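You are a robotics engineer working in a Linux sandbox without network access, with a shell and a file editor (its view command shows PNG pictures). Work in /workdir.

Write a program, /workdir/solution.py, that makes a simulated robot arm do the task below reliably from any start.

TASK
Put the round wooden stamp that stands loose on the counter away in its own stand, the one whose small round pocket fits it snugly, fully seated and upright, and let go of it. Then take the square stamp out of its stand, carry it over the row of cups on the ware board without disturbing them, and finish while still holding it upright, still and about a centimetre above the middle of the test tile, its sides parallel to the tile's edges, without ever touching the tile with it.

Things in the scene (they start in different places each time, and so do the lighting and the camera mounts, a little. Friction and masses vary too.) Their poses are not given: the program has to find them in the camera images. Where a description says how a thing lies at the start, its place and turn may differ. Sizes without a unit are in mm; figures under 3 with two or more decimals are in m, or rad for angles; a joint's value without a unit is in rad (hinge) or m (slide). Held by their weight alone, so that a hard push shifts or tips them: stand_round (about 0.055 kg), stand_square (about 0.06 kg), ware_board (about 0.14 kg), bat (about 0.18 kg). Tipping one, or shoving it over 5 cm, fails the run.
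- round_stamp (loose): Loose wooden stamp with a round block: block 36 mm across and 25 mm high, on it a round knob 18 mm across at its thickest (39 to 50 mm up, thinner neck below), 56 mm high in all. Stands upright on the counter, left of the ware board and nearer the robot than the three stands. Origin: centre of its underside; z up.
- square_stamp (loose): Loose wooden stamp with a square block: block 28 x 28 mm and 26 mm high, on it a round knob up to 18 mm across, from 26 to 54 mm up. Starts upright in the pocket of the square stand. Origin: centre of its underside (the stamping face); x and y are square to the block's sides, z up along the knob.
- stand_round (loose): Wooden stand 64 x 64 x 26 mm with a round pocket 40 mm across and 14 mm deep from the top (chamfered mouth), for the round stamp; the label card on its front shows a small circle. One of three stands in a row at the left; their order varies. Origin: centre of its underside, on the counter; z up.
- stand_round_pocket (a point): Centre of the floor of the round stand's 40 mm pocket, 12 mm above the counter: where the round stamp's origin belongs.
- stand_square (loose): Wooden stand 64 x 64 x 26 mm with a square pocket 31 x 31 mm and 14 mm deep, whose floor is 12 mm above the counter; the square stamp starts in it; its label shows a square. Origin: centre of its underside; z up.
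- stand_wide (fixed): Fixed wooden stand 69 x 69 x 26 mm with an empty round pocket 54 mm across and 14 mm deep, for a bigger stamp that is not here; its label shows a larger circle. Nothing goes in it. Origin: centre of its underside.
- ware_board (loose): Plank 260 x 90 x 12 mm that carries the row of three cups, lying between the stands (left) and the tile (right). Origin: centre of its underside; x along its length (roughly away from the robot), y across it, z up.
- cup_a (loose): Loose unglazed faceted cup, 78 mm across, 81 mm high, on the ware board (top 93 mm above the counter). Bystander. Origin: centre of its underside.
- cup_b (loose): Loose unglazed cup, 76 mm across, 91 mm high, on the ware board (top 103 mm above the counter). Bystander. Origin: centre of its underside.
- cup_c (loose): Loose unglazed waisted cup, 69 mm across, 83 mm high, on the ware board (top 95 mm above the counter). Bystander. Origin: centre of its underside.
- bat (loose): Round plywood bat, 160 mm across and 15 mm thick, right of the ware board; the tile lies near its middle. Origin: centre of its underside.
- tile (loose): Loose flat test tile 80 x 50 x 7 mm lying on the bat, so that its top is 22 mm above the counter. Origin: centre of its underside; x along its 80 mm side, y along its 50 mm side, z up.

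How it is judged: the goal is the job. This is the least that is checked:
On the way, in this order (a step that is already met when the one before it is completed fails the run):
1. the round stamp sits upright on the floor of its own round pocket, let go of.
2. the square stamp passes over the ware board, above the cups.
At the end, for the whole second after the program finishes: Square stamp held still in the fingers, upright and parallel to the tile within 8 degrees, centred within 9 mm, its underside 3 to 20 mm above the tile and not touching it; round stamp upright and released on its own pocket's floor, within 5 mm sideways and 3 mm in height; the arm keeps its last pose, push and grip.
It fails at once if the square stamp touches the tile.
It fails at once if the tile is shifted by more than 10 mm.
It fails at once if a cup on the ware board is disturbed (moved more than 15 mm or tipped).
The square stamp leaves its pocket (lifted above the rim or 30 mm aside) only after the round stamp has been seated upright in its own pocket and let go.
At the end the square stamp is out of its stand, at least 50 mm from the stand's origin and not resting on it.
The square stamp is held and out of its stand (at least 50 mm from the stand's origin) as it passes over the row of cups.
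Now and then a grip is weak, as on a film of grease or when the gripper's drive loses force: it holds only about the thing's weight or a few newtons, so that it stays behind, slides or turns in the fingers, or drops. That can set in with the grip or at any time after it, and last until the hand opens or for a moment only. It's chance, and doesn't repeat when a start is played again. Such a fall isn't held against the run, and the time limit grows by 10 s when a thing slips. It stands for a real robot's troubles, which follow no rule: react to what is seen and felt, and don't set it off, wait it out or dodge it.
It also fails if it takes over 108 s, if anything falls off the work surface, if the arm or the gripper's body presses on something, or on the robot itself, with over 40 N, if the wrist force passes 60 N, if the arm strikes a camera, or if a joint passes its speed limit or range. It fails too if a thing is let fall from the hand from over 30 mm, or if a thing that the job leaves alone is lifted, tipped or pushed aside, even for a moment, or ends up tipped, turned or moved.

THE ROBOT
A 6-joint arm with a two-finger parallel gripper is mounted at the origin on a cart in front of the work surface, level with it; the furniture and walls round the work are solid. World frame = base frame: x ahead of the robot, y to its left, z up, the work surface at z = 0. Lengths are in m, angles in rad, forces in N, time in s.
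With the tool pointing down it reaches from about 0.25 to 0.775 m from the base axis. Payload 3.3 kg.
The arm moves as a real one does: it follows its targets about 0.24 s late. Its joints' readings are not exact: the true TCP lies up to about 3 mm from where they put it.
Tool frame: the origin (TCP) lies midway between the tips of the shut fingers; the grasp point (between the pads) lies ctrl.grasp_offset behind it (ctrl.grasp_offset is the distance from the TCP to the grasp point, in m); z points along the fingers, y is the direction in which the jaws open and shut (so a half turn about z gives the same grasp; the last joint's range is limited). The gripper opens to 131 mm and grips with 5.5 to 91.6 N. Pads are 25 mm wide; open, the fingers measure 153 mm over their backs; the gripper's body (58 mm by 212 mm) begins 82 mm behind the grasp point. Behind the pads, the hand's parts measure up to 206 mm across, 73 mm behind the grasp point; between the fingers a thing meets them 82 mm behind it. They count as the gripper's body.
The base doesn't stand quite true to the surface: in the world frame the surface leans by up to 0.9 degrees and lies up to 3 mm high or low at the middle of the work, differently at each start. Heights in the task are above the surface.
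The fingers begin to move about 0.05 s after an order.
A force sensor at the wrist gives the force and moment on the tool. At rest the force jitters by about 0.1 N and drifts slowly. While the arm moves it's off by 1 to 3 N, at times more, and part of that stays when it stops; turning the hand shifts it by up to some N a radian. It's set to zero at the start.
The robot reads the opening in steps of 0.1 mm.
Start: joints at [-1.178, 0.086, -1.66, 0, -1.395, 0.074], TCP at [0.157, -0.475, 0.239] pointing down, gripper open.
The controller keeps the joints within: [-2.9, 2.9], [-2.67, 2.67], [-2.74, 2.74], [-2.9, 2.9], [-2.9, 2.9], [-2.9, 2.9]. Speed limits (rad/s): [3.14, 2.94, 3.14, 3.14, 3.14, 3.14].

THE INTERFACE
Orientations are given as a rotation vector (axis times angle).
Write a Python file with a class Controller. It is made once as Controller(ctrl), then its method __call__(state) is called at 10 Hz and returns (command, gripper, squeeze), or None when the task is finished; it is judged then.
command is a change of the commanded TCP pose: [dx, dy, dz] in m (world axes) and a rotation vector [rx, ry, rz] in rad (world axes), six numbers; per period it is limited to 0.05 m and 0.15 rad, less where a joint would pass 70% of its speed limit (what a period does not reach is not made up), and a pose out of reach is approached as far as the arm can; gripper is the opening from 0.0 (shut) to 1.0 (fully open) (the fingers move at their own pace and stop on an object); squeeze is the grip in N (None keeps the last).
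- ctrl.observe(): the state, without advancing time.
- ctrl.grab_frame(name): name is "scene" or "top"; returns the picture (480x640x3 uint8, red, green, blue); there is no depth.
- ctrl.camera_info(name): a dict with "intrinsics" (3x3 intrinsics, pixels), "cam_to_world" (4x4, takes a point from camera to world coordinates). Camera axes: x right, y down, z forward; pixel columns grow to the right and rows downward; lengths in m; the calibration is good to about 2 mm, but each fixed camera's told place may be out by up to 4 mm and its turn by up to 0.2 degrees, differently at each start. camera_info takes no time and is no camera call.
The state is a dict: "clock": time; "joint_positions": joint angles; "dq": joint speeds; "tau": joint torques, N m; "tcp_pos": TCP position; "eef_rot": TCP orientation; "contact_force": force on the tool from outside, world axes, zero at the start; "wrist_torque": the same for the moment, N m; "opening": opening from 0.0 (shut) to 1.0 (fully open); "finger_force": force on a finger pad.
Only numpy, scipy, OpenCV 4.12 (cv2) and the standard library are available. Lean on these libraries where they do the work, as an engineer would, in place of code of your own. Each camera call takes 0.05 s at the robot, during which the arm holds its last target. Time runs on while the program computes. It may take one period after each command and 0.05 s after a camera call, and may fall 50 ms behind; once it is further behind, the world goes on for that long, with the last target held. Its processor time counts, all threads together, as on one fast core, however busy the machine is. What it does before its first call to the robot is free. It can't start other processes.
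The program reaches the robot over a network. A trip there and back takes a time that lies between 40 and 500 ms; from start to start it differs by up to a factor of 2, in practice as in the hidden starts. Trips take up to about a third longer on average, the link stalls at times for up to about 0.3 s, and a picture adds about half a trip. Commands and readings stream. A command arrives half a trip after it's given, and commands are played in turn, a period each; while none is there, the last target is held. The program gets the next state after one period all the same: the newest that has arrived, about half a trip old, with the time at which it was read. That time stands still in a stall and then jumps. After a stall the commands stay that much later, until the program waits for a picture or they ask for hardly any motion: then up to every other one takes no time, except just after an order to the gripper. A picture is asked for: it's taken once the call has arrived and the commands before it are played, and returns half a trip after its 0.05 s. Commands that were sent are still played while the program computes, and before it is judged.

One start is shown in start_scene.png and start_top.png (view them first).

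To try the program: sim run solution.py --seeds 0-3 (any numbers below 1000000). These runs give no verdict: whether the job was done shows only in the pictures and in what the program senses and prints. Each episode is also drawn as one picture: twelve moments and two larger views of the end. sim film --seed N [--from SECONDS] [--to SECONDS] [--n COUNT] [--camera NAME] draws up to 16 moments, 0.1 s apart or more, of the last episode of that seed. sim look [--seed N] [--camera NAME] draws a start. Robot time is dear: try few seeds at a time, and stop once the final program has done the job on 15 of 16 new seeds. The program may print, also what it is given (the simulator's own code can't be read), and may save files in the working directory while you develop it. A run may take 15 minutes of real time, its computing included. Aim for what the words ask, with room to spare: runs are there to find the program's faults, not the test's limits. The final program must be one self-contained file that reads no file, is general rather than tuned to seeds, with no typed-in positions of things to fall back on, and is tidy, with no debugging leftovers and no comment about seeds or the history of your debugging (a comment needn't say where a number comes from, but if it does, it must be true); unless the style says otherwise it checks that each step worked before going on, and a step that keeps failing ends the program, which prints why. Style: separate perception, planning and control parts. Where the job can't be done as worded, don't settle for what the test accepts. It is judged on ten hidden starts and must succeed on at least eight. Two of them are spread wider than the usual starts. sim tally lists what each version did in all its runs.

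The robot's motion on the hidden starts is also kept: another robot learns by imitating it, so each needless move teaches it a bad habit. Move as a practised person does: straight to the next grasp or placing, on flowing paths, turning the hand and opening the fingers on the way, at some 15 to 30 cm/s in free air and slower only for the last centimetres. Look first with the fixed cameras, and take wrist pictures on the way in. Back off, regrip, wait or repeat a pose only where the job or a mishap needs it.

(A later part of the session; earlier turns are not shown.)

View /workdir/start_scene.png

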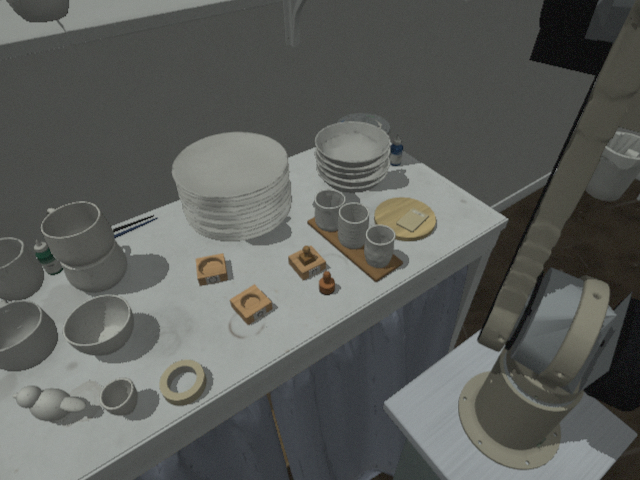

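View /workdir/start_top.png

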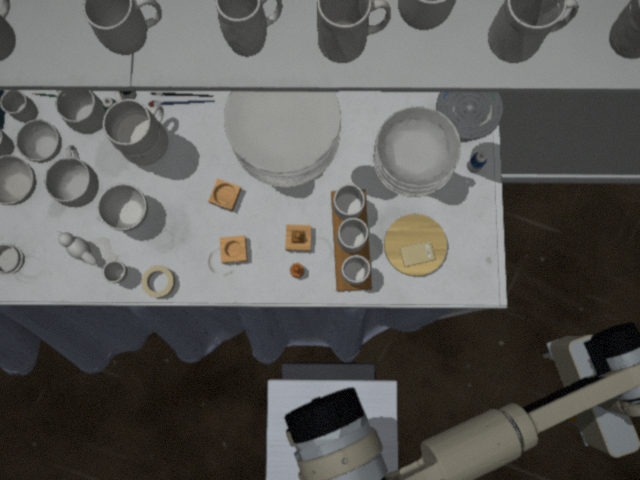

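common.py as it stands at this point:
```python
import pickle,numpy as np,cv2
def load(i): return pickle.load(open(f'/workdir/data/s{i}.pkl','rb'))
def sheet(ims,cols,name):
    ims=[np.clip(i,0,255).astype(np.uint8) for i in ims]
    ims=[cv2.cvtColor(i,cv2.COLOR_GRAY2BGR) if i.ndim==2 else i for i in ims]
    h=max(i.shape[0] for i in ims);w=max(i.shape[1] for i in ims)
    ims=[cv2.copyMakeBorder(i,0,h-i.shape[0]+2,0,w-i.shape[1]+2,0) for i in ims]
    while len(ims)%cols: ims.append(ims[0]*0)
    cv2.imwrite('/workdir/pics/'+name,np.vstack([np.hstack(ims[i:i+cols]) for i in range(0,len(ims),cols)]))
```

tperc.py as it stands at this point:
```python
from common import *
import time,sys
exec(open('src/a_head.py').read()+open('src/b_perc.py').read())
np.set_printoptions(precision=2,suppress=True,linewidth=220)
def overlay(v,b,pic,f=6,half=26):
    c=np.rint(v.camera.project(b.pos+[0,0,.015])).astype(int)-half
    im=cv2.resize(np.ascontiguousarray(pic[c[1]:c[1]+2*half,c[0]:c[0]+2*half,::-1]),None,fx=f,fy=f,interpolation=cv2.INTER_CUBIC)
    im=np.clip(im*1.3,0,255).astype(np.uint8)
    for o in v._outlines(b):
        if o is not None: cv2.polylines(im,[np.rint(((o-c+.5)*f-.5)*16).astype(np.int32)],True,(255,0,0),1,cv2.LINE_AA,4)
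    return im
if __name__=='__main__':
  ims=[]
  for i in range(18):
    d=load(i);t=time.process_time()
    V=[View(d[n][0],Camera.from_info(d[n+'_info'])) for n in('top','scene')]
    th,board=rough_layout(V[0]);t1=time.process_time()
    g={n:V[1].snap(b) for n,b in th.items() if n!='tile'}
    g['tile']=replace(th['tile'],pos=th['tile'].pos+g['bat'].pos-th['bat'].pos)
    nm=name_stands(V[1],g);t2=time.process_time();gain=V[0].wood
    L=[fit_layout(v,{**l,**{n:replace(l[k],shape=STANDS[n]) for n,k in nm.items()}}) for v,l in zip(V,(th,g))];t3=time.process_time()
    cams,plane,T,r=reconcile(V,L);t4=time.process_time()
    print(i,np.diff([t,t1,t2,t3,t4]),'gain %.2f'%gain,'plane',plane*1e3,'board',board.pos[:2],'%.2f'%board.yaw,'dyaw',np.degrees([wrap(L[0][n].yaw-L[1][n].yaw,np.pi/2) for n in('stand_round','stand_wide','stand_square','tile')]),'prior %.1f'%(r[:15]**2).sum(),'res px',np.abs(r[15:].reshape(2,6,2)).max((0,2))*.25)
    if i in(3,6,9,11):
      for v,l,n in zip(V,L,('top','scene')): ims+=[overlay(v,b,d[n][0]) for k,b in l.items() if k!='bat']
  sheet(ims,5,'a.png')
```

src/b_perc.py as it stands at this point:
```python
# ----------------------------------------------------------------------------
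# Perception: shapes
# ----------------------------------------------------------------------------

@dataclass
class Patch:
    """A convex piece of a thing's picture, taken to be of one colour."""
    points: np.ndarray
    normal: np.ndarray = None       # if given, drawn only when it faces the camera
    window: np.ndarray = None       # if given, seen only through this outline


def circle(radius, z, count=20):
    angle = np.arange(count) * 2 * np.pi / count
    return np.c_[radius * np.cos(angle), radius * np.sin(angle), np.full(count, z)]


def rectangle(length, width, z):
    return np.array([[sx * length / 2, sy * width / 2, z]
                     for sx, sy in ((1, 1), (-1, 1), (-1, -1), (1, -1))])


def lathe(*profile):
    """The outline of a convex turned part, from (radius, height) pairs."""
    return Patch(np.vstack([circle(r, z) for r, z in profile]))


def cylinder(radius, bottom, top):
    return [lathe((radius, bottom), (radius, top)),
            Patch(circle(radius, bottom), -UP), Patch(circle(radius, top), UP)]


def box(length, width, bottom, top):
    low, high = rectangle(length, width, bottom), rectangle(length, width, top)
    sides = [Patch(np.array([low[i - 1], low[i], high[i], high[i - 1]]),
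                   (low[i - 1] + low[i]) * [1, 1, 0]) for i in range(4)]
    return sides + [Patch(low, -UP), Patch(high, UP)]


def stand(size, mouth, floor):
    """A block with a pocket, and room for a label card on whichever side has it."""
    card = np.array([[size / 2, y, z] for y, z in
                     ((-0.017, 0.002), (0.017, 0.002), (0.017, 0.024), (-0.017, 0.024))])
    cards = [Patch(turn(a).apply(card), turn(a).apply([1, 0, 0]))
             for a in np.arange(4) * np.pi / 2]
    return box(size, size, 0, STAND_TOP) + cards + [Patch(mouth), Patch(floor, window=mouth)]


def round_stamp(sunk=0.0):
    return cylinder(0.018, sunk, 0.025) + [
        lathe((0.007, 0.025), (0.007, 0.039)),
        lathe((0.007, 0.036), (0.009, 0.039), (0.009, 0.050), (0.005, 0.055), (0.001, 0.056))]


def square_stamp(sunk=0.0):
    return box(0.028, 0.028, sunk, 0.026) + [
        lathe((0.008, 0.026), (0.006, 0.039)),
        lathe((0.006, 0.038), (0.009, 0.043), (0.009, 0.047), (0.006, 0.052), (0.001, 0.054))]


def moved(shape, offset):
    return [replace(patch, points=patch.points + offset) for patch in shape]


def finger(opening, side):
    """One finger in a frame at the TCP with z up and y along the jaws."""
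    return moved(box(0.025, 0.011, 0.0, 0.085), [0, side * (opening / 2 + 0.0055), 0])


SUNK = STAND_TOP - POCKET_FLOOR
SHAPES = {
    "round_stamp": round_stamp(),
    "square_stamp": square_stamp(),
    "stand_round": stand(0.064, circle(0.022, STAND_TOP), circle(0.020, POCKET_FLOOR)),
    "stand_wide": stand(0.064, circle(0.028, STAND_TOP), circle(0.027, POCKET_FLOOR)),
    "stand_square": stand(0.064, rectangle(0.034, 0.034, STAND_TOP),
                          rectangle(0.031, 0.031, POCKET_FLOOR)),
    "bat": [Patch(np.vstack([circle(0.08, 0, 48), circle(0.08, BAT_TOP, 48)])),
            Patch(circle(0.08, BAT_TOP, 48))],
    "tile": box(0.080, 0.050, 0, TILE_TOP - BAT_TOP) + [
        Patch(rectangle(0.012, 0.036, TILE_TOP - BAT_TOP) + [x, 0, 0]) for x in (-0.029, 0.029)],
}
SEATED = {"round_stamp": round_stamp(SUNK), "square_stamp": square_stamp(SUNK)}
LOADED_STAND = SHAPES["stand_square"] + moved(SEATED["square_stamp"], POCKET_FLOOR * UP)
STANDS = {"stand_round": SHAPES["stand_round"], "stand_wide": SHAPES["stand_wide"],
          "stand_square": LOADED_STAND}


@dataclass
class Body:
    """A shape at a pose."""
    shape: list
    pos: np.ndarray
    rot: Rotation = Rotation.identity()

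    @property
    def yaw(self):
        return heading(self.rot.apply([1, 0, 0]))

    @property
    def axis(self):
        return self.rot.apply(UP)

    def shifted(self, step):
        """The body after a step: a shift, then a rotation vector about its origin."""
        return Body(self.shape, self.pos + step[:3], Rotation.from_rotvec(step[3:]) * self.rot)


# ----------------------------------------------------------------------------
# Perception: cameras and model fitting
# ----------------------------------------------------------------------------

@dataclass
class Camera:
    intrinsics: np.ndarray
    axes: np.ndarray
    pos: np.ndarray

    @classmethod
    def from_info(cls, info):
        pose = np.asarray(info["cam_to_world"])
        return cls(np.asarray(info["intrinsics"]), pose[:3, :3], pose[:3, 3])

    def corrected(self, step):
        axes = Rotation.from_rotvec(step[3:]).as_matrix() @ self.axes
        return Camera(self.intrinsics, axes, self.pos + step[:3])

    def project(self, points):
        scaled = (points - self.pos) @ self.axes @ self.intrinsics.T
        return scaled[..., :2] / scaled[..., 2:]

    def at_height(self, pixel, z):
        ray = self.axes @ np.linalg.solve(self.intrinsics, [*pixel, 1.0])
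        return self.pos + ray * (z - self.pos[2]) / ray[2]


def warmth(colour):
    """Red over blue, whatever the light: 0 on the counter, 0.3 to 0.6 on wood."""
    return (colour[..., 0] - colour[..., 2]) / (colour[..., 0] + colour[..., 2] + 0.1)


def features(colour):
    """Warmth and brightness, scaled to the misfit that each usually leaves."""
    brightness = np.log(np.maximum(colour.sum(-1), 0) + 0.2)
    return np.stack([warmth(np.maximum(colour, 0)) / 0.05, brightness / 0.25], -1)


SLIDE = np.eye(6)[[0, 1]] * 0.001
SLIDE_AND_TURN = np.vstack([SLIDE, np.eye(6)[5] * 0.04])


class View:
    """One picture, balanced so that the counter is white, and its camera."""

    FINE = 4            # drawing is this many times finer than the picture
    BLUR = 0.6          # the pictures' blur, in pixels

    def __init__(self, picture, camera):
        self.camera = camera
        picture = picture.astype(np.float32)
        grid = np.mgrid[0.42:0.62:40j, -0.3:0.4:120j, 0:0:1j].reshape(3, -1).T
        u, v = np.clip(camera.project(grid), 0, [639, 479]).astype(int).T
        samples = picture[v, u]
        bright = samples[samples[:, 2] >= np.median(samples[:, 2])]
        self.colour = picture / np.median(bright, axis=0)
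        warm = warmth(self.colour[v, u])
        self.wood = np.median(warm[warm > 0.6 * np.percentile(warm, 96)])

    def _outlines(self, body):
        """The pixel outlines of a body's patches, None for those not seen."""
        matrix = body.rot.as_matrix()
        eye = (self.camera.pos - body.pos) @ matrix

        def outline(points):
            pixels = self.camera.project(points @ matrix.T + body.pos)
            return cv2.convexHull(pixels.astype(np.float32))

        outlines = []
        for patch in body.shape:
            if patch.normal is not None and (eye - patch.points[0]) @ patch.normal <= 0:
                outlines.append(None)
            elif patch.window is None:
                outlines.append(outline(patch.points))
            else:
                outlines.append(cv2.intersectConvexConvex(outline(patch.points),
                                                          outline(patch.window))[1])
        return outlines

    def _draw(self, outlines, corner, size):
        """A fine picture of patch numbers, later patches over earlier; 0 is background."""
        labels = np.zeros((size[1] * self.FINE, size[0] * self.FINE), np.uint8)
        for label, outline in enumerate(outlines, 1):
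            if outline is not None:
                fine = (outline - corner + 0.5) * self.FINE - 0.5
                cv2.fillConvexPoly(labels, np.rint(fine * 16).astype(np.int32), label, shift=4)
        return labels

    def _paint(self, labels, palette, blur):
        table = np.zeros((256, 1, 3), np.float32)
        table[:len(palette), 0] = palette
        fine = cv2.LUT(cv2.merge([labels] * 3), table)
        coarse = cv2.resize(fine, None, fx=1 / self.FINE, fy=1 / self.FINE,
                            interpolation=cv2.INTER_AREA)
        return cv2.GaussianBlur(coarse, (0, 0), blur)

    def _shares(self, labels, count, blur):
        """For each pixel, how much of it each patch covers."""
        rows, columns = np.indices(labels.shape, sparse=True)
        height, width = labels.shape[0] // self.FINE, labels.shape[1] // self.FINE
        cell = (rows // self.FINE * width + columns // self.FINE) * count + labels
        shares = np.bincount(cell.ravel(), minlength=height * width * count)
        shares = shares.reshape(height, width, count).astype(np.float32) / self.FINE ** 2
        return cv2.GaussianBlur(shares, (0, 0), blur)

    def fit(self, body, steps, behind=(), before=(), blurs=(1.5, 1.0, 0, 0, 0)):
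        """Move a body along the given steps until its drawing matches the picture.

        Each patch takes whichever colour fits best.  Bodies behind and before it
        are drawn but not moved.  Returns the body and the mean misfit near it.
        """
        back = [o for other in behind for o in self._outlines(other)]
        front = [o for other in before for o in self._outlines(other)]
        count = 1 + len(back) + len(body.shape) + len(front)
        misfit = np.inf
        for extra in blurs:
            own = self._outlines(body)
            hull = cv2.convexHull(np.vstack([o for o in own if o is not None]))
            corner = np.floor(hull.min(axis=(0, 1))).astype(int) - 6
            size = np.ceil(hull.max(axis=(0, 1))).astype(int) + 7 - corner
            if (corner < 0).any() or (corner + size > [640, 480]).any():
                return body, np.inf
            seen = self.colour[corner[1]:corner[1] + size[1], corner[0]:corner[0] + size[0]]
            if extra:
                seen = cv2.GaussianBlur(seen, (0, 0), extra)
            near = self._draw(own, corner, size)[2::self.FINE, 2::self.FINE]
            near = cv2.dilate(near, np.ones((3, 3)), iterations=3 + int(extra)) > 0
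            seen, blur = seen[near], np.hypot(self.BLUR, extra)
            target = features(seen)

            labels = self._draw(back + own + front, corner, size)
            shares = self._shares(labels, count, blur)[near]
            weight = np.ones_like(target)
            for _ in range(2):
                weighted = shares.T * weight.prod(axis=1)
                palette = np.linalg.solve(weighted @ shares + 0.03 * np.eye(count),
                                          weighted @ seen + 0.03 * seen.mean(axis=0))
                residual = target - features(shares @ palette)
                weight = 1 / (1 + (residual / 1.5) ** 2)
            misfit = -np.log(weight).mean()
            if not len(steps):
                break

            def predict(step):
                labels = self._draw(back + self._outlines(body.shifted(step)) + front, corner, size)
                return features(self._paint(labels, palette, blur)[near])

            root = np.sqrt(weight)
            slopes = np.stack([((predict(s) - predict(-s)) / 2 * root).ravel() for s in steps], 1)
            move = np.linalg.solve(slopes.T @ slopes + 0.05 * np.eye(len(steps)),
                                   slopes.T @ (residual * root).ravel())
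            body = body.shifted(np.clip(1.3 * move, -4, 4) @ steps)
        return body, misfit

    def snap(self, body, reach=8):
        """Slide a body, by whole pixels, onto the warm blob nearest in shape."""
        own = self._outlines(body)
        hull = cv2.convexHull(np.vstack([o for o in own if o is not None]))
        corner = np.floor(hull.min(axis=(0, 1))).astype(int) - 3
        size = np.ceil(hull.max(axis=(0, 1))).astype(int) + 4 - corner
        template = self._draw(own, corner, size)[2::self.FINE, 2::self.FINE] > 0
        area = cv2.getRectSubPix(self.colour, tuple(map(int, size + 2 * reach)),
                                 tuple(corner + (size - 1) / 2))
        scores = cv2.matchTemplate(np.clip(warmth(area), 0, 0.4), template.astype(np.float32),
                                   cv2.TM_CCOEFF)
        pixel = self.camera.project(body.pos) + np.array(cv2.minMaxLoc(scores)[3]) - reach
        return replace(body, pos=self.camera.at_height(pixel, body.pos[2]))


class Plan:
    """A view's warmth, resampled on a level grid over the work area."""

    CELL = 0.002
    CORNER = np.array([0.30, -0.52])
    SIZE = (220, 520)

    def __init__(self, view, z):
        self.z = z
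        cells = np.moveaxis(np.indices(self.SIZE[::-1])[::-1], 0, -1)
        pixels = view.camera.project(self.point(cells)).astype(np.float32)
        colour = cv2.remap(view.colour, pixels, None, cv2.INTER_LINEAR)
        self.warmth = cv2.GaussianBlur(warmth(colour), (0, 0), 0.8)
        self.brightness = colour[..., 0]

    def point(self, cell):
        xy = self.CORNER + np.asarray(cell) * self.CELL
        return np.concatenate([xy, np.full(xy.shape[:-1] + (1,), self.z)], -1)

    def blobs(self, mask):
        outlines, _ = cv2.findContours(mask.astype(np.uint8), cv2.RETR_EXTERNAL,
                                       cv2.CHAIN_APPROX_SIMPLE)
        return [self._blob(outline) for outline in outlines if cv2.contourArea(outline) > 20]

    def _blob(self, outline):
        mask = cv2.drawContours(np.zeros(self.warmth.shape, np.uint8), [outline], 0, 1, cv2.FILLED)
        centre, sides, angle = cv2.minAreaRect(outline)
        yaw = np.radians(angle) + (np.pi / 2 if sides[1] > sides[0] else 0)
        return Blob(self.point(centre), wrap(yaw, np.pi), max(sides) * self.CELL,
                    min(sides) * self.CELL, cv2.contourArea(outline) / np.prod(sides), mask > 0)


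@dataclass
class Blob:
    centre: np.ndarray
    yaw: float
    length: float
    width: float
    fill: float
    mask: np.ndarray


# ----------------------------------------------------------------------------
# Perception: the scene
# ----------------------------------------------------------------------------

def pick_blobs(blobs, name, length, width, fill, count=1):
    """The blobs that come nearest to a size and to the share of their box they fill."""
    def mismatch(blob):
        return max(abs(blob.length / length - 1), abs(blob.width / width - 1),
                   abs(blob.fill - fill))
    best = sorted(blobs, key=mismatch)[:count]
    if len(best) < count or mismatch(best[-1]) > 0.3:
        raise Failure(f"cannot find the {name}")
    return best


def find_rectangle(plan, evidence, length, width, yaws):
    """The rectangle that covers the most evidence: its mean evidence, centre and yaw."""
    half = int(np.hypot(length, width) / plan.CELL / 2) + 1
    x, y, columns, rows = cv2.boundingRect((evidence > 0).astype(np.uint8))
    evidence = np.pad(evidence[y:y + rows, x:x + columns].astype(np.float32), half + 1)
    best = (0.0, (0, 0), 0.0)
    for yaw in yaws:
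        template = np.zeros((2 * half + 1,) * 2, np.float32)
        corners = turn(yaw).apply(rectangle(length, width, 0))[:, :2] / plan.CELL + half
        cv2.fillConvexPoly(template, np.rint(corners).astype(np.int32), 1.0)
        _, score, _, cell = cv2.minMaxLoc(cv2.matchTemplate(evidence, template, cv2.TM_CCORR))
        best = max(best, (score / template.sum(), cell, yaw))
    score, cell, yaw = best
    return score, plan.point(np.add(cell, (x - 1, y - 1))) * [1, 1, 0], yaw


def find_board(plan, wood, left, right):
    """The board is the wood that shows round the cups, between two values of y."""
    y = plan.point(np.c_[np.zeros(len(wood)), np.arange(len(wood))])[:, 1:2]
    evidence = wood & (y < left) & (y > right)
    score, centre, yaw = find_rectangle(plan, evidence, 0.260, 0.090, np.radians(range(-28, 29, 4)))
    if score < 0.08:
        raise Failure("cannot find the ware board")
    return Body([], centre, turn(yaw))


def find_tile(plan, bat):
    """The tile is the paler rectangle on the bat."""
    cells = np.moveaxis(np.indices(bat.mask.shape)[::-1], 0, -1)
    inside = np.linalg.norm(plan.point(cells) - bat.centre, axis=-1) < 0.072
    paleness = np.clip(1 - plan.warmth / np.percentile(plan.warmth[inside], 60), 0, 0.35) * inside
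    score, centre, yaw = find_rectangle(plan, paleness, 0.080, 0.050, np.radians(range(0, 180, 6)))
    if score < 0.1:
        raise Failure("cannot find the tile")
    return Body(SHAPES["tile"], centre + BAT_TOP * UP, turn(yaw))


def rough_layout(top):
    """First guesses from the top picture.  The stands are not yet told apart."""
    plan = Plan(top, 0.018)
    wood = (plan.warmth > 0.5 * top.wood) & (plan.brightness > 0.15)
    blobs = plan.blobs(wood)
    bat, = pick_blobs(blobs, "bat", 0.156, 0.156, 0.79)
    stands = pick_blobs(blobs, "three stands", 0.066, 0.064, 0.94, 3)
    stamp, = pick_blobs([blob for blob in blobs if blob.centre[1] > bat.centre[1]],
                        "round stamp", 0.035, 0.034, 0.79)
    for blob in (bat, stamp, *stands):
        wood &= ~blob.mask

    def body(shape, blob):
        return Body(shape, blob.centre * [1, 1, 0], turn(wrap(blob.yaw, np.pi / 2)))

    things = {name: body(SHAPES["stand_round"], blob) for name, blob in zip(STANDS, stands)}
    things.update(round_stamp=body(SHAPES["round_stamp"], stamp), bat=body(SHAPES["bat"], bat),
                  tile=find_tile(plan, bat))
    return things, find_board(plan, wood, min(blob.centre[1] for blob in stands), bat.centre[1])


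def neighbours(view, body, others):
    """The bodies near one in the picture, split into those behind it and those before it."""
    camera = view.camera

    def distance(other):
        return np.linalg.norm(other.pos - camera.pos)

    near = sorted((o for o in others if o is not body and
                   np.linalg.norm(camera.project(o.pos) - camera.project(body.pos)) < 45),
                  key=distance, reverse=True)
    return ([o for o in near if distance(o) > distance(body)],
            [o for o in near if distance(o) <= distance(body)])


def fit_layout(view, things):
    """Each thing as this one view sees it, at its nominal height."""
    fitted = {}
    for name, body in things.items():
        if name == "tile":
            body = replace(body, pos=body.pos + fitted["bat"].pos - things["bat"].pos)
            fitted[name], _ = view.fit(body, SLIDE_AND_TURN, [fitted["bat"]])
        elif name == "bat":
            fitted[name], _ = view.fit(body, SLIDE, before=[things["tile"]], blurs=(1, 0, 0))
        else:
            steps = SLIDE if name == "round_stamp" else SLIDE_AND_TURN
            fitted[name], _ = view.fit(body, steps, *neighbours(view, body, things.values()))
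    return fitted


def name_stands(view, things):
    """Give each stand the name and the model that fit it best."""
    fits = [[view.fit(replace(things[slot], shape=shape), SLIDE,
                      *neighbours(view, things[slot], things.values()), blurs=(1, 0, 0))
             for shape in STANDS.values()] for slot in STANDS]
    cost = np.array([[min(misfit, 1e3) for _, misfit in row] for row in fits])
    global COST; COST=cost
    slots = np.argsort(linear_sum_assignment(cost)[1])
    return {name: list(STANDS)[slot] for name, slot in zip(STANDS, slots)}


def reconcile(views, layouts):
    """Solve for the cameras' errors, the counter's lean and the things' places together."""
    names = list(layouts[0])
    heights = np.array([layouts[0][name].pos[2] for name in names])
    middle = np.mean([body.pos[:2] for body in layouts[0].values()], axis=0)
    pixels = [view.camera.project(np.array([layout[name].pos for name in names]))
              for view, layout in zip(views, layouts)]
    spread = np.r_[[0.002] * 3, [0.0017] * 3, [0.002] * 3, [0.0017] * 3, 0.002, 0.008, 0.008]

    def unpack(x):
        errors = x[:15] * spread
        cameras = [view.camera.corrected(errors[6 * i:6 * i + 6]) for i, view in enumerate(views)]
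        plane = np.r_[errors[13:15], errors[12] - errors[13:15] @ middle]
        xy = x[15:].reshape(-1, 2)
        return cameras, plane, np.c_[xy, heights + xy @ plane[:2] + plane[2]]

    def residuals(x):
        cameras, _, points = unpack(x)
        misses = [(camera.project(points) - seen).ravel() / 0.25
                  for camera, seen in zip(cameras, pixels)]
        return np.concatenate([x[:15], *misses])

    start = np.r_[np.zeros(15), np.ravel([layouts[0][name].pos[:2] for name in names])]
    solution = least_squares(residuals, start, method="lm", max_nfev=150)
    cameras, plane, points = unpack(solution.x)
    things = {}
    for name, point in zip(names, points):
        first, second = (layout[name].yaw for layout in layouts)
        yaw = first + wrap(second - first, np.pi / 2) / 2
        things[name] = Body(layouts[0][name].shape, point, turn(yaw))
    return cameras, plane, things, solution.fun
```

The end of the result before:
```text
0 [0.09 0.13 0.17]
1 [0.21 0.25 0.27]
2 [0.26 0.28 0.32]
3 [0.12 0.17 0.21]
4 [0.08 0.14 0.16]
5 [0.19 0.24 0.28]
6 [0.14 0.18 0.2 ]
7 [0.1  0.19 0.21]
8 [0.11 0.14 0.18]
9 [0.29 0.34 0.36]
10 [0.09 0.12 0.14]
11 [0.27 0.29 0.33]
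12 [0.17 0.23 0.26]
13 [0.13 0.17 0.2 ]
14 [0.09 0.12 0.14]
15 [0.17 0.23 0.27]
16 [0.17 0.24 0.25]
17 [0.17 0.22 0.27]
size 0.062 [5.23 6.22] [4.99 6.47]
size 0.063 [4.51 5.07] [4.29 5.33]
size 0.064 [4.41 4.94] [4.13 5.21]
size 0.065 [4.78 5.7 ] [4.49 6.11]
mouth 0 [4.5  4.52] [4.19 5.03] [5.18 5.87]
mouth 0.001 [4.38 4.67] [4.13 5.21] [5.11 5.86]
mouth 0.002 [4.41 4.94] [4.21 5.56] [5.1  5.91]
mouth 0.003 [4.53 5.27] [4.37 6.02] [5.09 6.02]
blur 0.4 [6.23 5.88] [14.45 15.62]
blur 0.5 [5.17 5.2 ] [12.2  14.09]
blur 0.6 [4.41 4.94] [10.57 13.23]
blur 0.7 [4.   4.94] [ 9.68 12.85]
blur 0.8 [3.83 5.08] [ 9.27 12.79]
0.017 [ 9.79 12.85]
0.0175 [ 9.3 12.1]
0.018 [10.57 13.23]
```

```bash
cd /workdir; python3 - <<'E'
s=open('src/b_perc.py').read()
s=s.replace("BLUR = 0.6 ","BLUR = 0.75")
a=s.index("def stand(size");b=s.index("def round_stamp")
s=s[:a]+'''def stand(mouth, floor):
    """A block with a pocket, and room for a label card on whichever side has it."""
    card = np.array([[0.032, y, z] for y, z in
                     ((-0.017, 0.002), (0.017, 0.002), (0.017, 0.024), (-0.017, 0.024))])
    cards = [Patch(turn(a).apply(card), turn(a).apply([1, 0, 0]))
             for a in np.arange(4) * np.pi / 2]
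    return box(0.064, 0.064, 0, STAND_TOP) + cards + [Patch(mouth), Patch(floor, window=mouth)]


'''+s[b:]
s=s.replace("stand(0.064, circle(0.022","stand(circle(0.021").replace("stand(0.064, circle(0.028","stand(circle(0.028").replace('''stand(0.064, rectangle(0.034, 0.034, STAND_TOP),
                          rect''','''stand(rectangle(0.033, 0.033, STAND_TOP), rect''')
s=s.replace("cylinder(0.018, sunk","cylinder(0.0176, sunk")
a=s.index("def finger(");b=s.index("SUNK =")
s=s[:a]+'''def fingers(opening):
    """Both fingers, in the hand's frame: origin at the TCP, z up, y along the jaws."""
    finger = box(0.025, 0.011, 0.0, 0.060)
    return [moved(finger, [0, side * (opening / 2 + 0.0055), 0]) for side in (-1, 1)]


'''+s[b:]
a=s.index("def fit_layout");b=s.index("def reconcile")
s=s[:a]+'''def fit_layout(view, things, blurs):
    """Each thing as this one view sees it, at its nominal height."""
    fitted = {}
    for name, body in things.items():
        if name == "bat":
            fitted[name], _ = view.fit(body, SLIDE, before=[things["tile"]], blurs=blurs[:1])
        elif name == "tile":
            fitted[name], _ = view.fit(body, SLIDE_AND_TURN, [fitted["bat"]], blurs=blurs)
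        else:
            steps = SLIDE if name == "round_stamp" else SLIDE_AND_TURN
            around = neighbours(view, body, things.values())
            fitted[name], _ = view.fit(body, steps, *around, blurs=blurs)
    return fitted


def name_stands(views, layouts):
    """Give each stand the name and the model that fit it best in both views."""
    def misfit(view, layout, slot, shape):
        around = neighbours(view, layout[slot], layout.values())
        return view.fit(replace(layout[slot], shape=shape), [], *around, blurs=(0,))[1]

    cost = np.array([[sum(misfit(view, layout, slot, shape) for view, layout in zip(views, layouts))
                      for slot in STANDS] for shape in STANDS.values()])
    global COST; COST=cost
    slots = [list(STANDS)[i] for i in linear_sum_assignment(cost)[1]]
    return [{**layout, **{name: replace(layout[slot], shape=STANDS[name])
                          for name, slot in zip(STANDS, slots)}} for layout in layouts]


'''+s[b:]
s=s.replace("return cameras, plane, things, solution.fun","global RES; RES=solution.fun\n    return cameras, plane, things")
s=s.replace("    things = {name: body(SHAPES","    things = {name: body(SHAPES")
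s+='''

class Scene:
    """What is known of the things on the counter, in the cameras' common frame."""

    def __init__(self, pictures, cameras):
        views = [View(pictures[name], cameras[name]) for name in CAMERAS]
        from_top, self.board = rough_layout(views[0])
        from_side = {name: views[1].snap(body) for name, body in from_top.items() if name != "tile"}
        shift = from_side["bat"].pos - from_top["bat"].pos
        from_side["tile"] = replace(from_top["tile"], pos=from_top["tile"].pos + shift)
        layouts = [fit_layout(view, layout, (1.5, 0.8, 0))
                   for view, layout in zip(views, (from_top, from_side))]
        layouts = [fit_layout(view, layout, (0, 0))
                   for view, layout in zip(views, name_stands(views, layouts))]
        cameras, self.plane, self.things = reconcile(views, layouts)
        self.cameras = dict(zip(CAMERAS, cameras))
        self.first_views = {name: View(pictures[name], self.cameras[name]) for name in CAMERAS}
        holder = self.things["stand_square"]
        holder.shape = SHAPES["stand_square"]
        self.things["square_stamp"] = self.seated("square_stamp")

    def __getitem__(self, name):
        return self.things[name]

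    def counter(self, point):
        """The height of the counter under a point."""
        return point[:2] @ self.plane[:2] + self.plane[2]

    def seated(self, stamp):
        """A stamp as it would stand in its own pocket."""
        holder = self[OWN_STAND[stamp]]
        return Body(SEATED[stamp], holder.pos + POCKET_FLOOR * UP, holder.rot)

    def backdrop(self, view, point, without):
        """The things near a point in the picture, in drawing order."""
        camera = view.camera
        near = [body for name, body in self.things.items() if name != without and
                np.linalg.norm(camera.project(body.pos) - camera.project(point)) < 60]
        return sorted(near, key=lambda body: (body.pos[2] > self.counter(body.pos) + 0.006,
                                              -np.linalg.norm(body.pos - camera.pos)))

    def sight(self, view, name, guess, hand, opening):
        """Fit a stamp that is between the fingers.  One view gives no depth: z is kept."""
        behind = self.backdrop(view, guess.pos, name)
        far, near = sorted((replace(hand, shape=shape) for shape in fingers(opening)),
                           key=lambda f: -np.linalg.norm(
                               f.rot.apply(f.shape[0].points[0]) + f.pos - view.camera.pos))
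        return view.fit(guess, SLIDE, behind, [far, near], blurs=(2, 1.5, 1, 0, 0, 0))


'''
s=s.replace('''STANDS = {''','''OWN_STAND = {"round_stamp": "stand_round", "square_stamp": "stand_square"}
STANDS = {''')
s=s.replace('''@dataclass
class Camera:''','''CAMERAS = ("top", "scene")


@dataclass
class Camera:''')
open('src/b_perc.py','w').write(s)
E
cat > src/c_plan.py <<'E'
# ----------------------------------------------------------------------------
# Planning
# ----------------------------------------------------------------------------

PERIOD = 0.1
SPEED = 0.28
ACCELERATION = 0.6
TURN_RATE = 1.1
CLEARANCE = 0.016
HAND_RADIUS = 0.036         # of the fingers, part open, with a stamp between them


def obstacles(scene, without):
    """What a path must clear, as upright cylinders: rows of x, y, radius, top."""
    sizes = {"round_stamp": (0.018, 0.056), "square_stamp": (0.020, 0.054),
             "bat": (0.080, BAT_TOP), "tile": (0.047, TILE_TOP - BAT_TOP),
             **dict.fromkeys(STANDS, (0.045, STAND_TOP))}
    rows = [[*body.pos[:2], sizes[name][0], body.pos[2] + sizes[name][1]]
            for name, body in scene.things.items() if name != without]
    for along in np.linspace(-0.09, 0.09, 7):
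        centre = scene.board.pos + scene.board.rot.apply([along, 0, 0])
        rows.append([*centre[:2], 0.050, scene.counter(centre) + CUP_TOP + 0.008])
    return np.array(rows)


def rounded(corners, radius=0.10):
    """Closely spaced points along a chain of straight lines with its corners cut."""
    corners = np.array(corners)
    corners = corners[np.r_[True, np.linalg.norm(np.diff(corners, axis=0), axis=1) > 1e-5]]
    u = np.linspace(0, 1, 40)[:, None]
    pieces = [corners[:1]]
    for i in range(1, len(corners) - 1):
        ends = []
        for j in (i - 1, i + 1):
            leg = corners[j] - corners[i]
            share = 1.0 if j in (0, len(corners) - 1) else 0.5
            ends.append(corners[i] + leg * min(share, radius / np.linalg.norm(leg)))
        pieces.append((1 - u) ** 2 * ends[0] + 2 * u * (1 - u) * corners[i] + u ** 2 * ends[1])
    return respaced(np.vstack(pieces + [corners[-1:]]))


def arc_lengths(points):
    return np.r_[0, np.cumsum(np.linalg.norm(np.diff(points, axis=0), axis=1))]


def respaced(points, spacing=0.001):
    along = arc_lengths(points)
    even = np.linspace(0, along[-1], max(int(along[-1] / spacing), 10))
    return np.column_stack([np.interp(even, along, column) for column in points.T])


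def arch(start, goal, rise, drop, hang, blocks, via=None):
    """The lowest flowing path that clears the blocks with a load hanging below the TCP.

    It leaves straight up for `rise`, arrives straight down for `drop`, and passes
    over `via` if that is given.
    """
    first, last = start + rise * UP, goal + drop * UP
    at_ends = np.minimum(np.linalg.norm(blocks[:, :2] - start[:2], axis=1),
                         np.linalg.norm(blocks[:, :2] - goal[:2], axis=1)) < 0.04
    blocks = blocks[~at_ends]
    lowest = max(first[2], last[2]) if rise else last[2]
    lowest += min(0.1 * np.linalg.norm(goal - start), 0.06) + 0.005
    for top in np.arange(lowest, 0.30, 0.005):
        over = ([start] if rise else []) + ([] if via is None else [via]) + [goal]
        middle = rounded([first] + [np.r_[point[:2], top] for point in over] + [last])
        gaps = np.linalg.norm(middle[:, None, :2] - blocks[:, :2], axis=2) - blocks[:, 2]
        heights = middle[:, 2:] - hang - blocks[:, 3]
        travelling = np.minimum(np.linalg.norm(middle[:, :2] - start[:2], axis=1),
                                np.linalg.norm(middle[:, :2] - goal[:2], axis=1)) > 0.012
        if not ((gaps < HAND_RADIUS) & (heights < CLEARANCE))[travelling].any():
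            return respaced(np.vstack([start, middle, goal]))
    raise Failure("no clear path")


def board_crossing(board, start, goal):
    """Where to pass over the cups between two points; None if they are on one side."""
    a, b = board.rot.inv().apply([start - board.pos, goal - board.pos])
    if a[1] * b[1] > 0:
        return None
    along = a[0] + (b[0] - a[0]) * a[1] / (a[1] - b[1])
    return board.pos + board.rot.apply([np.clip(along, -0.07, 0.07), 0, 0])


def timed(points, start_rot, goal_rot, slow_start=0.0, slow_end=0.0, creep=0.05):
    """Poses, one a period, along a path: slow over its ends and turning in between."""
    along = arc_lengths(points)
    length, spacing = along[-1], along[1]
    swing = (goal_rot * start_rot.inv()).as_rotvec()
    span = max(length - slow_start - slow_end, 0.2 * length)
    progress = np.clip((along - min(slow_start, length - span)) / span, 0, 1)
    progress = progress ** 2 * (3 - 2 * progress)

    bend = np.linalg.norm(np.gradient(np.gradient(points, axis=0), axis=0), axis=1) / spacing ** 2
    twist = np.gradient(progress) * np.linalg.norm(swing) / spacing
    speed = np.minimum.reduce([np.full(len(along), SPEED), np.sqrt(1.2 / (bend + 1e-6)),
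                               TURN_RATE / (twist + 1e-6)])
    ends = (along < slow_start) | (along > length - slow_end)
    speed[ends] = np.minimum(speed[ends], creep)
    speed[[0, -1]] = 0
    gain = 2 * ACCELERATION * along
    squared = np.minimum(np.minimum.accumulate(speed ** 2 - gain) + gain,
                         np.minimum.accumulate((speed ** 2 + gain)[::-1])[::-1] - gain)
    speed = np.sqrt(np.maximum(squared, 0))
    times = np.r_[0, np.cumsum(2 * spacing / (speed[1:] + speed[:-1]))]

    ticks = np.linspace(0, times[-1], int(np.ceil(times[-1] / PERIOD)) + 1)[1:]
    positions = np.column_stack([np.interp(ticks, times, column) for column in points.T])
    return [(position, Rotation.from_rotvec(swing * share) * start_rot)
            for position, share in zip(positions, np.interp(ticks, times, progress))]


def square_to(yaw, preferred):
    """Of the four yaws square to one, the nearest to a preferred yaw."""
    return preferred + wrap(yaw - preferred, np.pi / 2)


E
cat > src/d_ctrl.py <<'E'
# ----------------------------------------------------------------------------
# Control
# ----------------------------------------------------------------------------

FULL_OPENING = 0.131
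SQUEEZE = 30.0
TOOL_DOWN = Rotation.from_rotvec([np.pi, 0, 0])


class Mishap(Exception):
    """A step went wrong in a way that another try may put right."""


class Arm:
    """Plays motions as generators of commands.

    Orientations are the hand frame's: z up along the fingers, y along the jaws.
    """

    def __init__(self, state):
        self.state = state
        self.pos, self.rot = self.measured_pos, self.measured_rot
        self.width = self.opening
        self.held_width = None

    @property
    def measured_pos(self):
        return np.array(self.state["tcp_pos"])

    @property
    def measured_rot(self):
        return Rotation.from_rotvec(self.state["eef_rot"]) * TOOL_DOWN.inv()

    @property
    def opening(self):
        return self.state["opening"] * FULL_OPENING

    def step(self, pos, rot):
        command = np.r_[pos - self.pos, (rot * self.rot.inv()).as_rotvec()]
        self.pos, self.rot = pos, rot
        yield command, min(self.width / FULL_OPENING, 1.0), SQUEEZE
        self.check_grip()

    def check_grip(self):
        if self.held_width is not None and abs(self.opening - self.held_width) > 0.004:
            self.held_width = None
            raise Mishap("the stamp slipped in the fingers")

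    def pause(self, periods):
        for _ in range(periods):
            yield from self.step(self.pos, self.rot)

    def follow(self, poses):
        for pos, rot in poses:
            yield from self.step(pos, rot)

    def press_down(self, poses, limit):
        """Follow a descent to its end, or until something pushes back; says which."""
        unloaded = self.state["contact_force"][2]
        for pos, rot in poses + [poses[-1]] * 12:
            yield from self.step(pos, rot)
            if self.state["contact_force"][2] - unloaded > limit:
                yield from self.step(self.measured_pos, self.rot)
                return True
            if np.linalg.norm(self.measured_pos - poses[-1][0]) < 0.0015:
                break
        return False

    def grip(self):
        """Shut the fingers and wait until they stop."""
        start, self.width = self.opening, 0.0
        for _ in range(20):
            before = self.opening
            yield from self.pause(1)
            pressing = self.state["finger_force"] > 1.0 or self.opening < 0.002
            if pressing and self.opening < start - 0.002 and abs(self.opening - before) < 0.0004:
                break
        self.held_width = self.opening

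    def release(self, width):
        self.held_width, self.width = None, width
        yield from self.pause(3)


class Controller:
    def __init__(self, ctrl):
        self.ctrl = ctrl
        self.arm = None
        self.scene = None
        self.bias = np.zeros(3)     # a point as the cameras place it, less where the arm does
        self.job = self.run()

    def __call__(self, state):
        if self.arm is None:
            self.arm = Arm(state)
        self.arm.state = state
        try:
            return next(self.job, None)
        except Failure as failure:
            print(f"Stopped: {failure}")
            return None

    def run(self):
        self.scene = Scene({name: self.ctrl.grab_frame(name) for name in CAMERAS},
                           {name: Camera.from_info(self.ctrl.camera_info(name)) for name in CAMERAS})
        try:
            yield from self.put_round_away()
            yield from self.present_square()
        except Mishap as m:
            print(m)
            yield from self.arm.pause(10)

    def look(self, name="scene"):
        picture = self.ctrl.grab_frame(name)
        self.arm.state = self.ctrl.observe()
        return View(picture, self.scene.cameras[name])

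    def hand(self):
        return Body([], self.arm.measured_pos + self.bias, self.arm.measured_rot)

    def travel(self, goal, rot, rise, drop, hang=0.0, without=None, via=None, slow=0.008):
        arm = self.arm
        path = arch(arm.pos + self.bias, goal, rise, drop, hang, obstacles(self.scene, without), via)
        return timed(path - self.bias, arm.rot, rot, min(rise, 0.012), slow)

    def straight(self, goal, rot, speed):
        path = respaced(np.array([self.arm.pos, goal - self.bias]))
        return timed(path, self.arm.rot, rot, 0.0, np.inf, speed)

    def pick(self, name, yaw, height, width, rise):
        arm, stamp = self.arm, self.scene[name]
        arm.width = width + 0.026
        yield from arm.follow(self.travel(stamp.pos + height * UP, turn(yaw), rise, 0.035, without=name))
        yield from arm.pause(2)
        yield from arm.grip()
        print('grip',arm.opening,arm.state['finger_force'],arm.state['contact_force'])
        if abs(arm.opening - width) > 0.003:
            raise Mishap("missed")

    def put_round_away(self):
        arm, scene = self.arm, self.scene
        pocket = scene.seated("round_stamp").pos
        yaw = np.clip(heading(pocket - scene.cameras["scene"].pos), -0.26, 0.26)
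        H=0.033
        yield from self.pick("round_stamp", yaw, H, 0.018, 0.0)
        hover = pocket + (SUNK + 0.008) * UP
        yield from arm.follow(self.travel(hover + H * UP, arm.rot, 0.015, 0.003, H, "round_stamp", slow=0))
        yield from arm.pause(3)
        view=self.look(); hand=self.hand()
        guess=Body(SHAPES['round_stamp'],hand.pos-H*UP)
        seen,mis=scene.sight(view,'round_stamp',guess,hand,arm.opening)
        e=seen.pos-guess.pos
        self.note('hover',guess=guess.pos,seen=seen.pos,mis=mis,e=arm.rot.inv().apply(e)*1e3)
        jaw=arm.rot.apply([0,1,0]); self.bias+=jaw*(jaw@e)
        corners=[arm.pos+self.bias,hover+(H-.004)*UP,pocket+(H+.013)*UP,pocket+(H-.001)*UP]
        t=yield from arm.press_down(timed(rounded(corners,.003)-self.bias,arm.rot,arm.rot,0,1,.022),4.)
        self.note('pressed',t=t,dz=(self.hand().pos-pocket-H*UP)*1e3,f=arm.state['contact_force'])
        yield from arm.release(0.040)
        view=self.look(); hand=self.hand(); guess=scene.seated('round_stamp')
        seen,mis=scene.sight(view,'round_stamp',guess,hand,arm.opening)
        self.note('seated',mis=mis,e=arm.rot.inv().apply(seen.pos-guess.pos)*1e3)
        scene.things['round_stamp']=guess

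    def present_square(self):
        arm, scene = self.arm, self.scene
        H=0.0175
        yaw=square_to(scene['square_stamp'].yaw,0)
        yield from self.pick("square_stamp", yaw, H, 0.028, 0.030)
        tile=scene['tile']; top=tile.pos+(TILE_TOP-BAT_TOP)*UP
        rot=turn(square_to(tile.yaw,(yaw+heading(top-scene.cameras['scene'].pos))/2))
        via=board_crossing(scene.board,arm.pos,top)
        yield from arm.follow(self.travel(top+(H+.026)*UP,rot,.020,.005,H,'square_stamp',via,slow=0))
        for k in range(2):
            yield from arm.pause(3)
            view=self.look(); hand=self.hand()
            guess=Body(SHAPES['square_stamp'],hand.pos-H*UP,hand.rot)
            seen,mis=scene.sight(view,'square_stamp',guess,hand,arm.opening)
            self.note('tile',guess=guess.pos,seen=seen.pos,mis=mis,e=arm.rot.inv().apply(seen.pos-guess.pos)*1e3)
            if k==0:
                self.bias+=seen.pos-guess.pos
                yield from arm.follow(self.straight(top+(H+.011)*UP,rot,.04))
E
cat > src/z_dev.py <<'E'


import pickle
np.set_printoptions(precision=2,suppress=True,linewidth=200)
_Base=Controller
class Spy:
    def __init__(s,c,o): s.c,s.o=c,o
    def __getattr__(s,k): return getattr(s.c,k)
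    def grab_frame(s,n):
        p=s.c.grab_frame(n); a=s.o.arm
        s.o.pics.append(dict(name=n,pic=p,state=s.c.observe(),bias=s.o.bias.copy())); return p
class Controller(_Base):
    def __init__(s,c):
        s.pics=[];s.log=[];s.notes=[]
        super().__init__(Spy(c,s))
    def note(s,k,**kw):
        s.notes.append((k,len(s.pics)-1,kw)); print('%.1f'%s.arm.state['clock'],k,{a:np.round(b,2) for a,b in kw.items() if a not in('guess','seen')})
    def __call__(s,st):
        r=None
        try: r=super().__call__(st)
        finally:
            s.log.append((st,s.arm.pos.copy(),s.arm.width))
            if r is None:
                info={n:s.ctrl.camera_info(n) for n in CAMERAS}
                k='%.4f'%info['top']['cam_to_world'][0,3]; print('key',k)
                pickle.dump(dict(log=s.log,pics=s.pics,notes=s.notes,info=info),open(f'/workdir/data/r{k}.pkl','wb'))
        return r
E
cat > build.sh <<'E'
cat src/[a-d]_*.py > solution.py; cat solution.py src/z_dev.py > dev.py
E
cat > run.sh <<'E'
sh build.sh; sim run ${2:-dev.py} --seeds $1 > last.log; cat last.log
python3 - <<'P'
import re,os
for blk in re.split(r'(?m)^(?=seed \d+:)',open('/workdir/last.log').read()):
    m=re.match(r'seed (\d+):',blk);k=re.search(r'key (\S+)',blk)
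    if m and k and os.path.exists(f'/workdir/data/r{k[1]}.pkl'): os.rename(f'/workdir/data/r{k[1]}.pkl',f'/workdir/data/run{m[1]}.pkl')
P
E
sh build.sh; cat > tscene.py <<'E'
from common import *
import time,itertools,solution as S
np.set_printoptions(precision=2,suppress=True,linewidth=220)
for i in range(18):
    d=load(i);t=time.process_time()
    sc=S.Scene({n:d[n][0] for n in S.CAMERAS},{n:S.Camera.from_info(d[n+'_info']) for n in S.CAMERAS})
    print(i,'%.2f'%(time.process_time()-t),np.sort([S.COST[[0,1,2],p].sum() for p in itertools.permutations(range(3))])[:3],sc['stand_round'].pos*1e3,sc.plane*1e3,np.abs(S.RES[15:].reshape(2,6,2)).max((0,2))*.25)
    if i==3:
        for z in(.1,.12,.14,.16,.18):
            print(z,[sc.cameras[n].at_height(p,z) for n,p in(('top',(282,130)),)])
E
OMP_NUM_THREADS=1 python3 tscene.py; python3 - <<'E'
from common import *
import solution as S
d=load(3);c={n:S.Camera.from_info(d[n+'_info']) for n in S.CAMERAS}
sheet([cv2.resize(d['top'][0][60:220,200:480,::-1],None,fx=3,fy=3),cv2.resize(d['scene'][0][100:260,140:420,::-1],None,fx=3,fy=3)],2,'a.png')
E
```

View /workdir/pics/a.png

```text
0 0.52 [0.2  0.25 0.31] [605.5  252.88   1.56] [ 1.53  7.18 -1.18] [0.06 0.1  0.08 0.15 0.1  0.1 ]
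1 0.52 [0.3  0.35 0.37] [419.92 295.14   0.6 ] [-2.42  1.73  1.1 ] [0.05 0.11 0.1  0.13 0.04 0.02]
2 0.47 [0.53 0.58 0.62] [510.66 124.66  -1.07] [ 1.23 11.17 -3.09] [0.04 0.2  0.01 0.12 0.01 0.1 ]
3 0.43 [0.18 0.25 0.31] [448.   316.66  -0.08] [ 3.45  1.2  -2.  ] [0.14 0.05 0.13 0.19 0.14 0.19]
0.1 [array([0.77, 0.12, 0.1 ])]
0.12 [array([0.77, 0.12, 0.12])]
0.14 [array([0.76, 0.12, 0.14])]
0.16 [array([0.75, 0.12, 0.16])]
0.18 [array([0.74, 0.12, 0.18])]
4 0.58 [0.15 0.24 0.27] [558.78 161.17  -0.52] [-7.39 -9.1   5.08] [0.04 0.19 0.14 0.08 0.14 0.13]
5 0.57 [0.27 0.36 0.42] [598.2  288.63   1.09] [ 0.4   3.2  -0.07] [0.09 0.05 0.15 0.17 0.05 0.08]
6 0.56 [0.22 0.28 0.3 ] [516.17 258.33   0.63] [-3.22 -0.8   2.5 ] [0.04 0.12 0.01 0.15 0.08 0.03]
7 0.46 [0.17 0.28 0.32] [559.86 391.02   2.82] [ 2.44  9.5  -2.26] [0.14 0.13 0.03 0.13 0.01 0.16]
8 0.60 [0.2  0.25 0.32] [544.67 278.65  -0.08] [-1.53 -4.23  1.93] [0.04 0.04 0.05 0.09 0.15 0.1 ]
9 0.95 [0.54 0.61 0.65] [593.15 389.89  -2.47] [-3.83 -6.13  2.19] [0.09 0.01 0.06 0.09 0.09 0.03]
10 0.63 [0.13 0.18 0.2 ] [537.98 375.4    2.26] [-2.47  4.82  1.78] [0.04 0.08 0.1  0.18 0.1  0.02]
11 0.59 [0.51 0.55 0.59] [580.16 269.77  -1.27] [-0.71 -4.71  0.41] [0.16 0.08 0.22 0.05 0.16 0.1 ]
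12 0.59 [0.22 0.32 0.35] [573.15 356.75  -1.41] [ 5.07 -9.39 -0.97] [0.05 0.04 0.03 0.12 0.09 0.09]
13 0.90 [0.18 0.24 0.27] [589.8  357.38   0.03] [-2.22  0.23  1.26] [0.11 0.03 0.06 0.04 0.12 0.15]
14 0.62 [0.17 0.21 0.25] [454.25 327.08  -0.37] [ 4.95 -2.09 -1.93] [0.18 0.13 0.06 0.21 0.15 0.15]
15 0.60 [0.22 0.31 0.35] [552.   206.14   1.81] [ 1.15 15.68 -2.06] [0.01 0.01 0.09 0.09 0.21 0.12]
16 0.58 [0.25 0.35 0.37] [608.32 379.34  -0.66] [-1.51 -1.18  0.71] [0.06 0.11 0.03 0.09 0.08 0.08]
17 0.59 [0.26 0.34 0.37] [505.23  53.61   0.36] [-0.09  5.88  0.09] [0.05 0.03 0.06 0.04 0.02 0.06]
```

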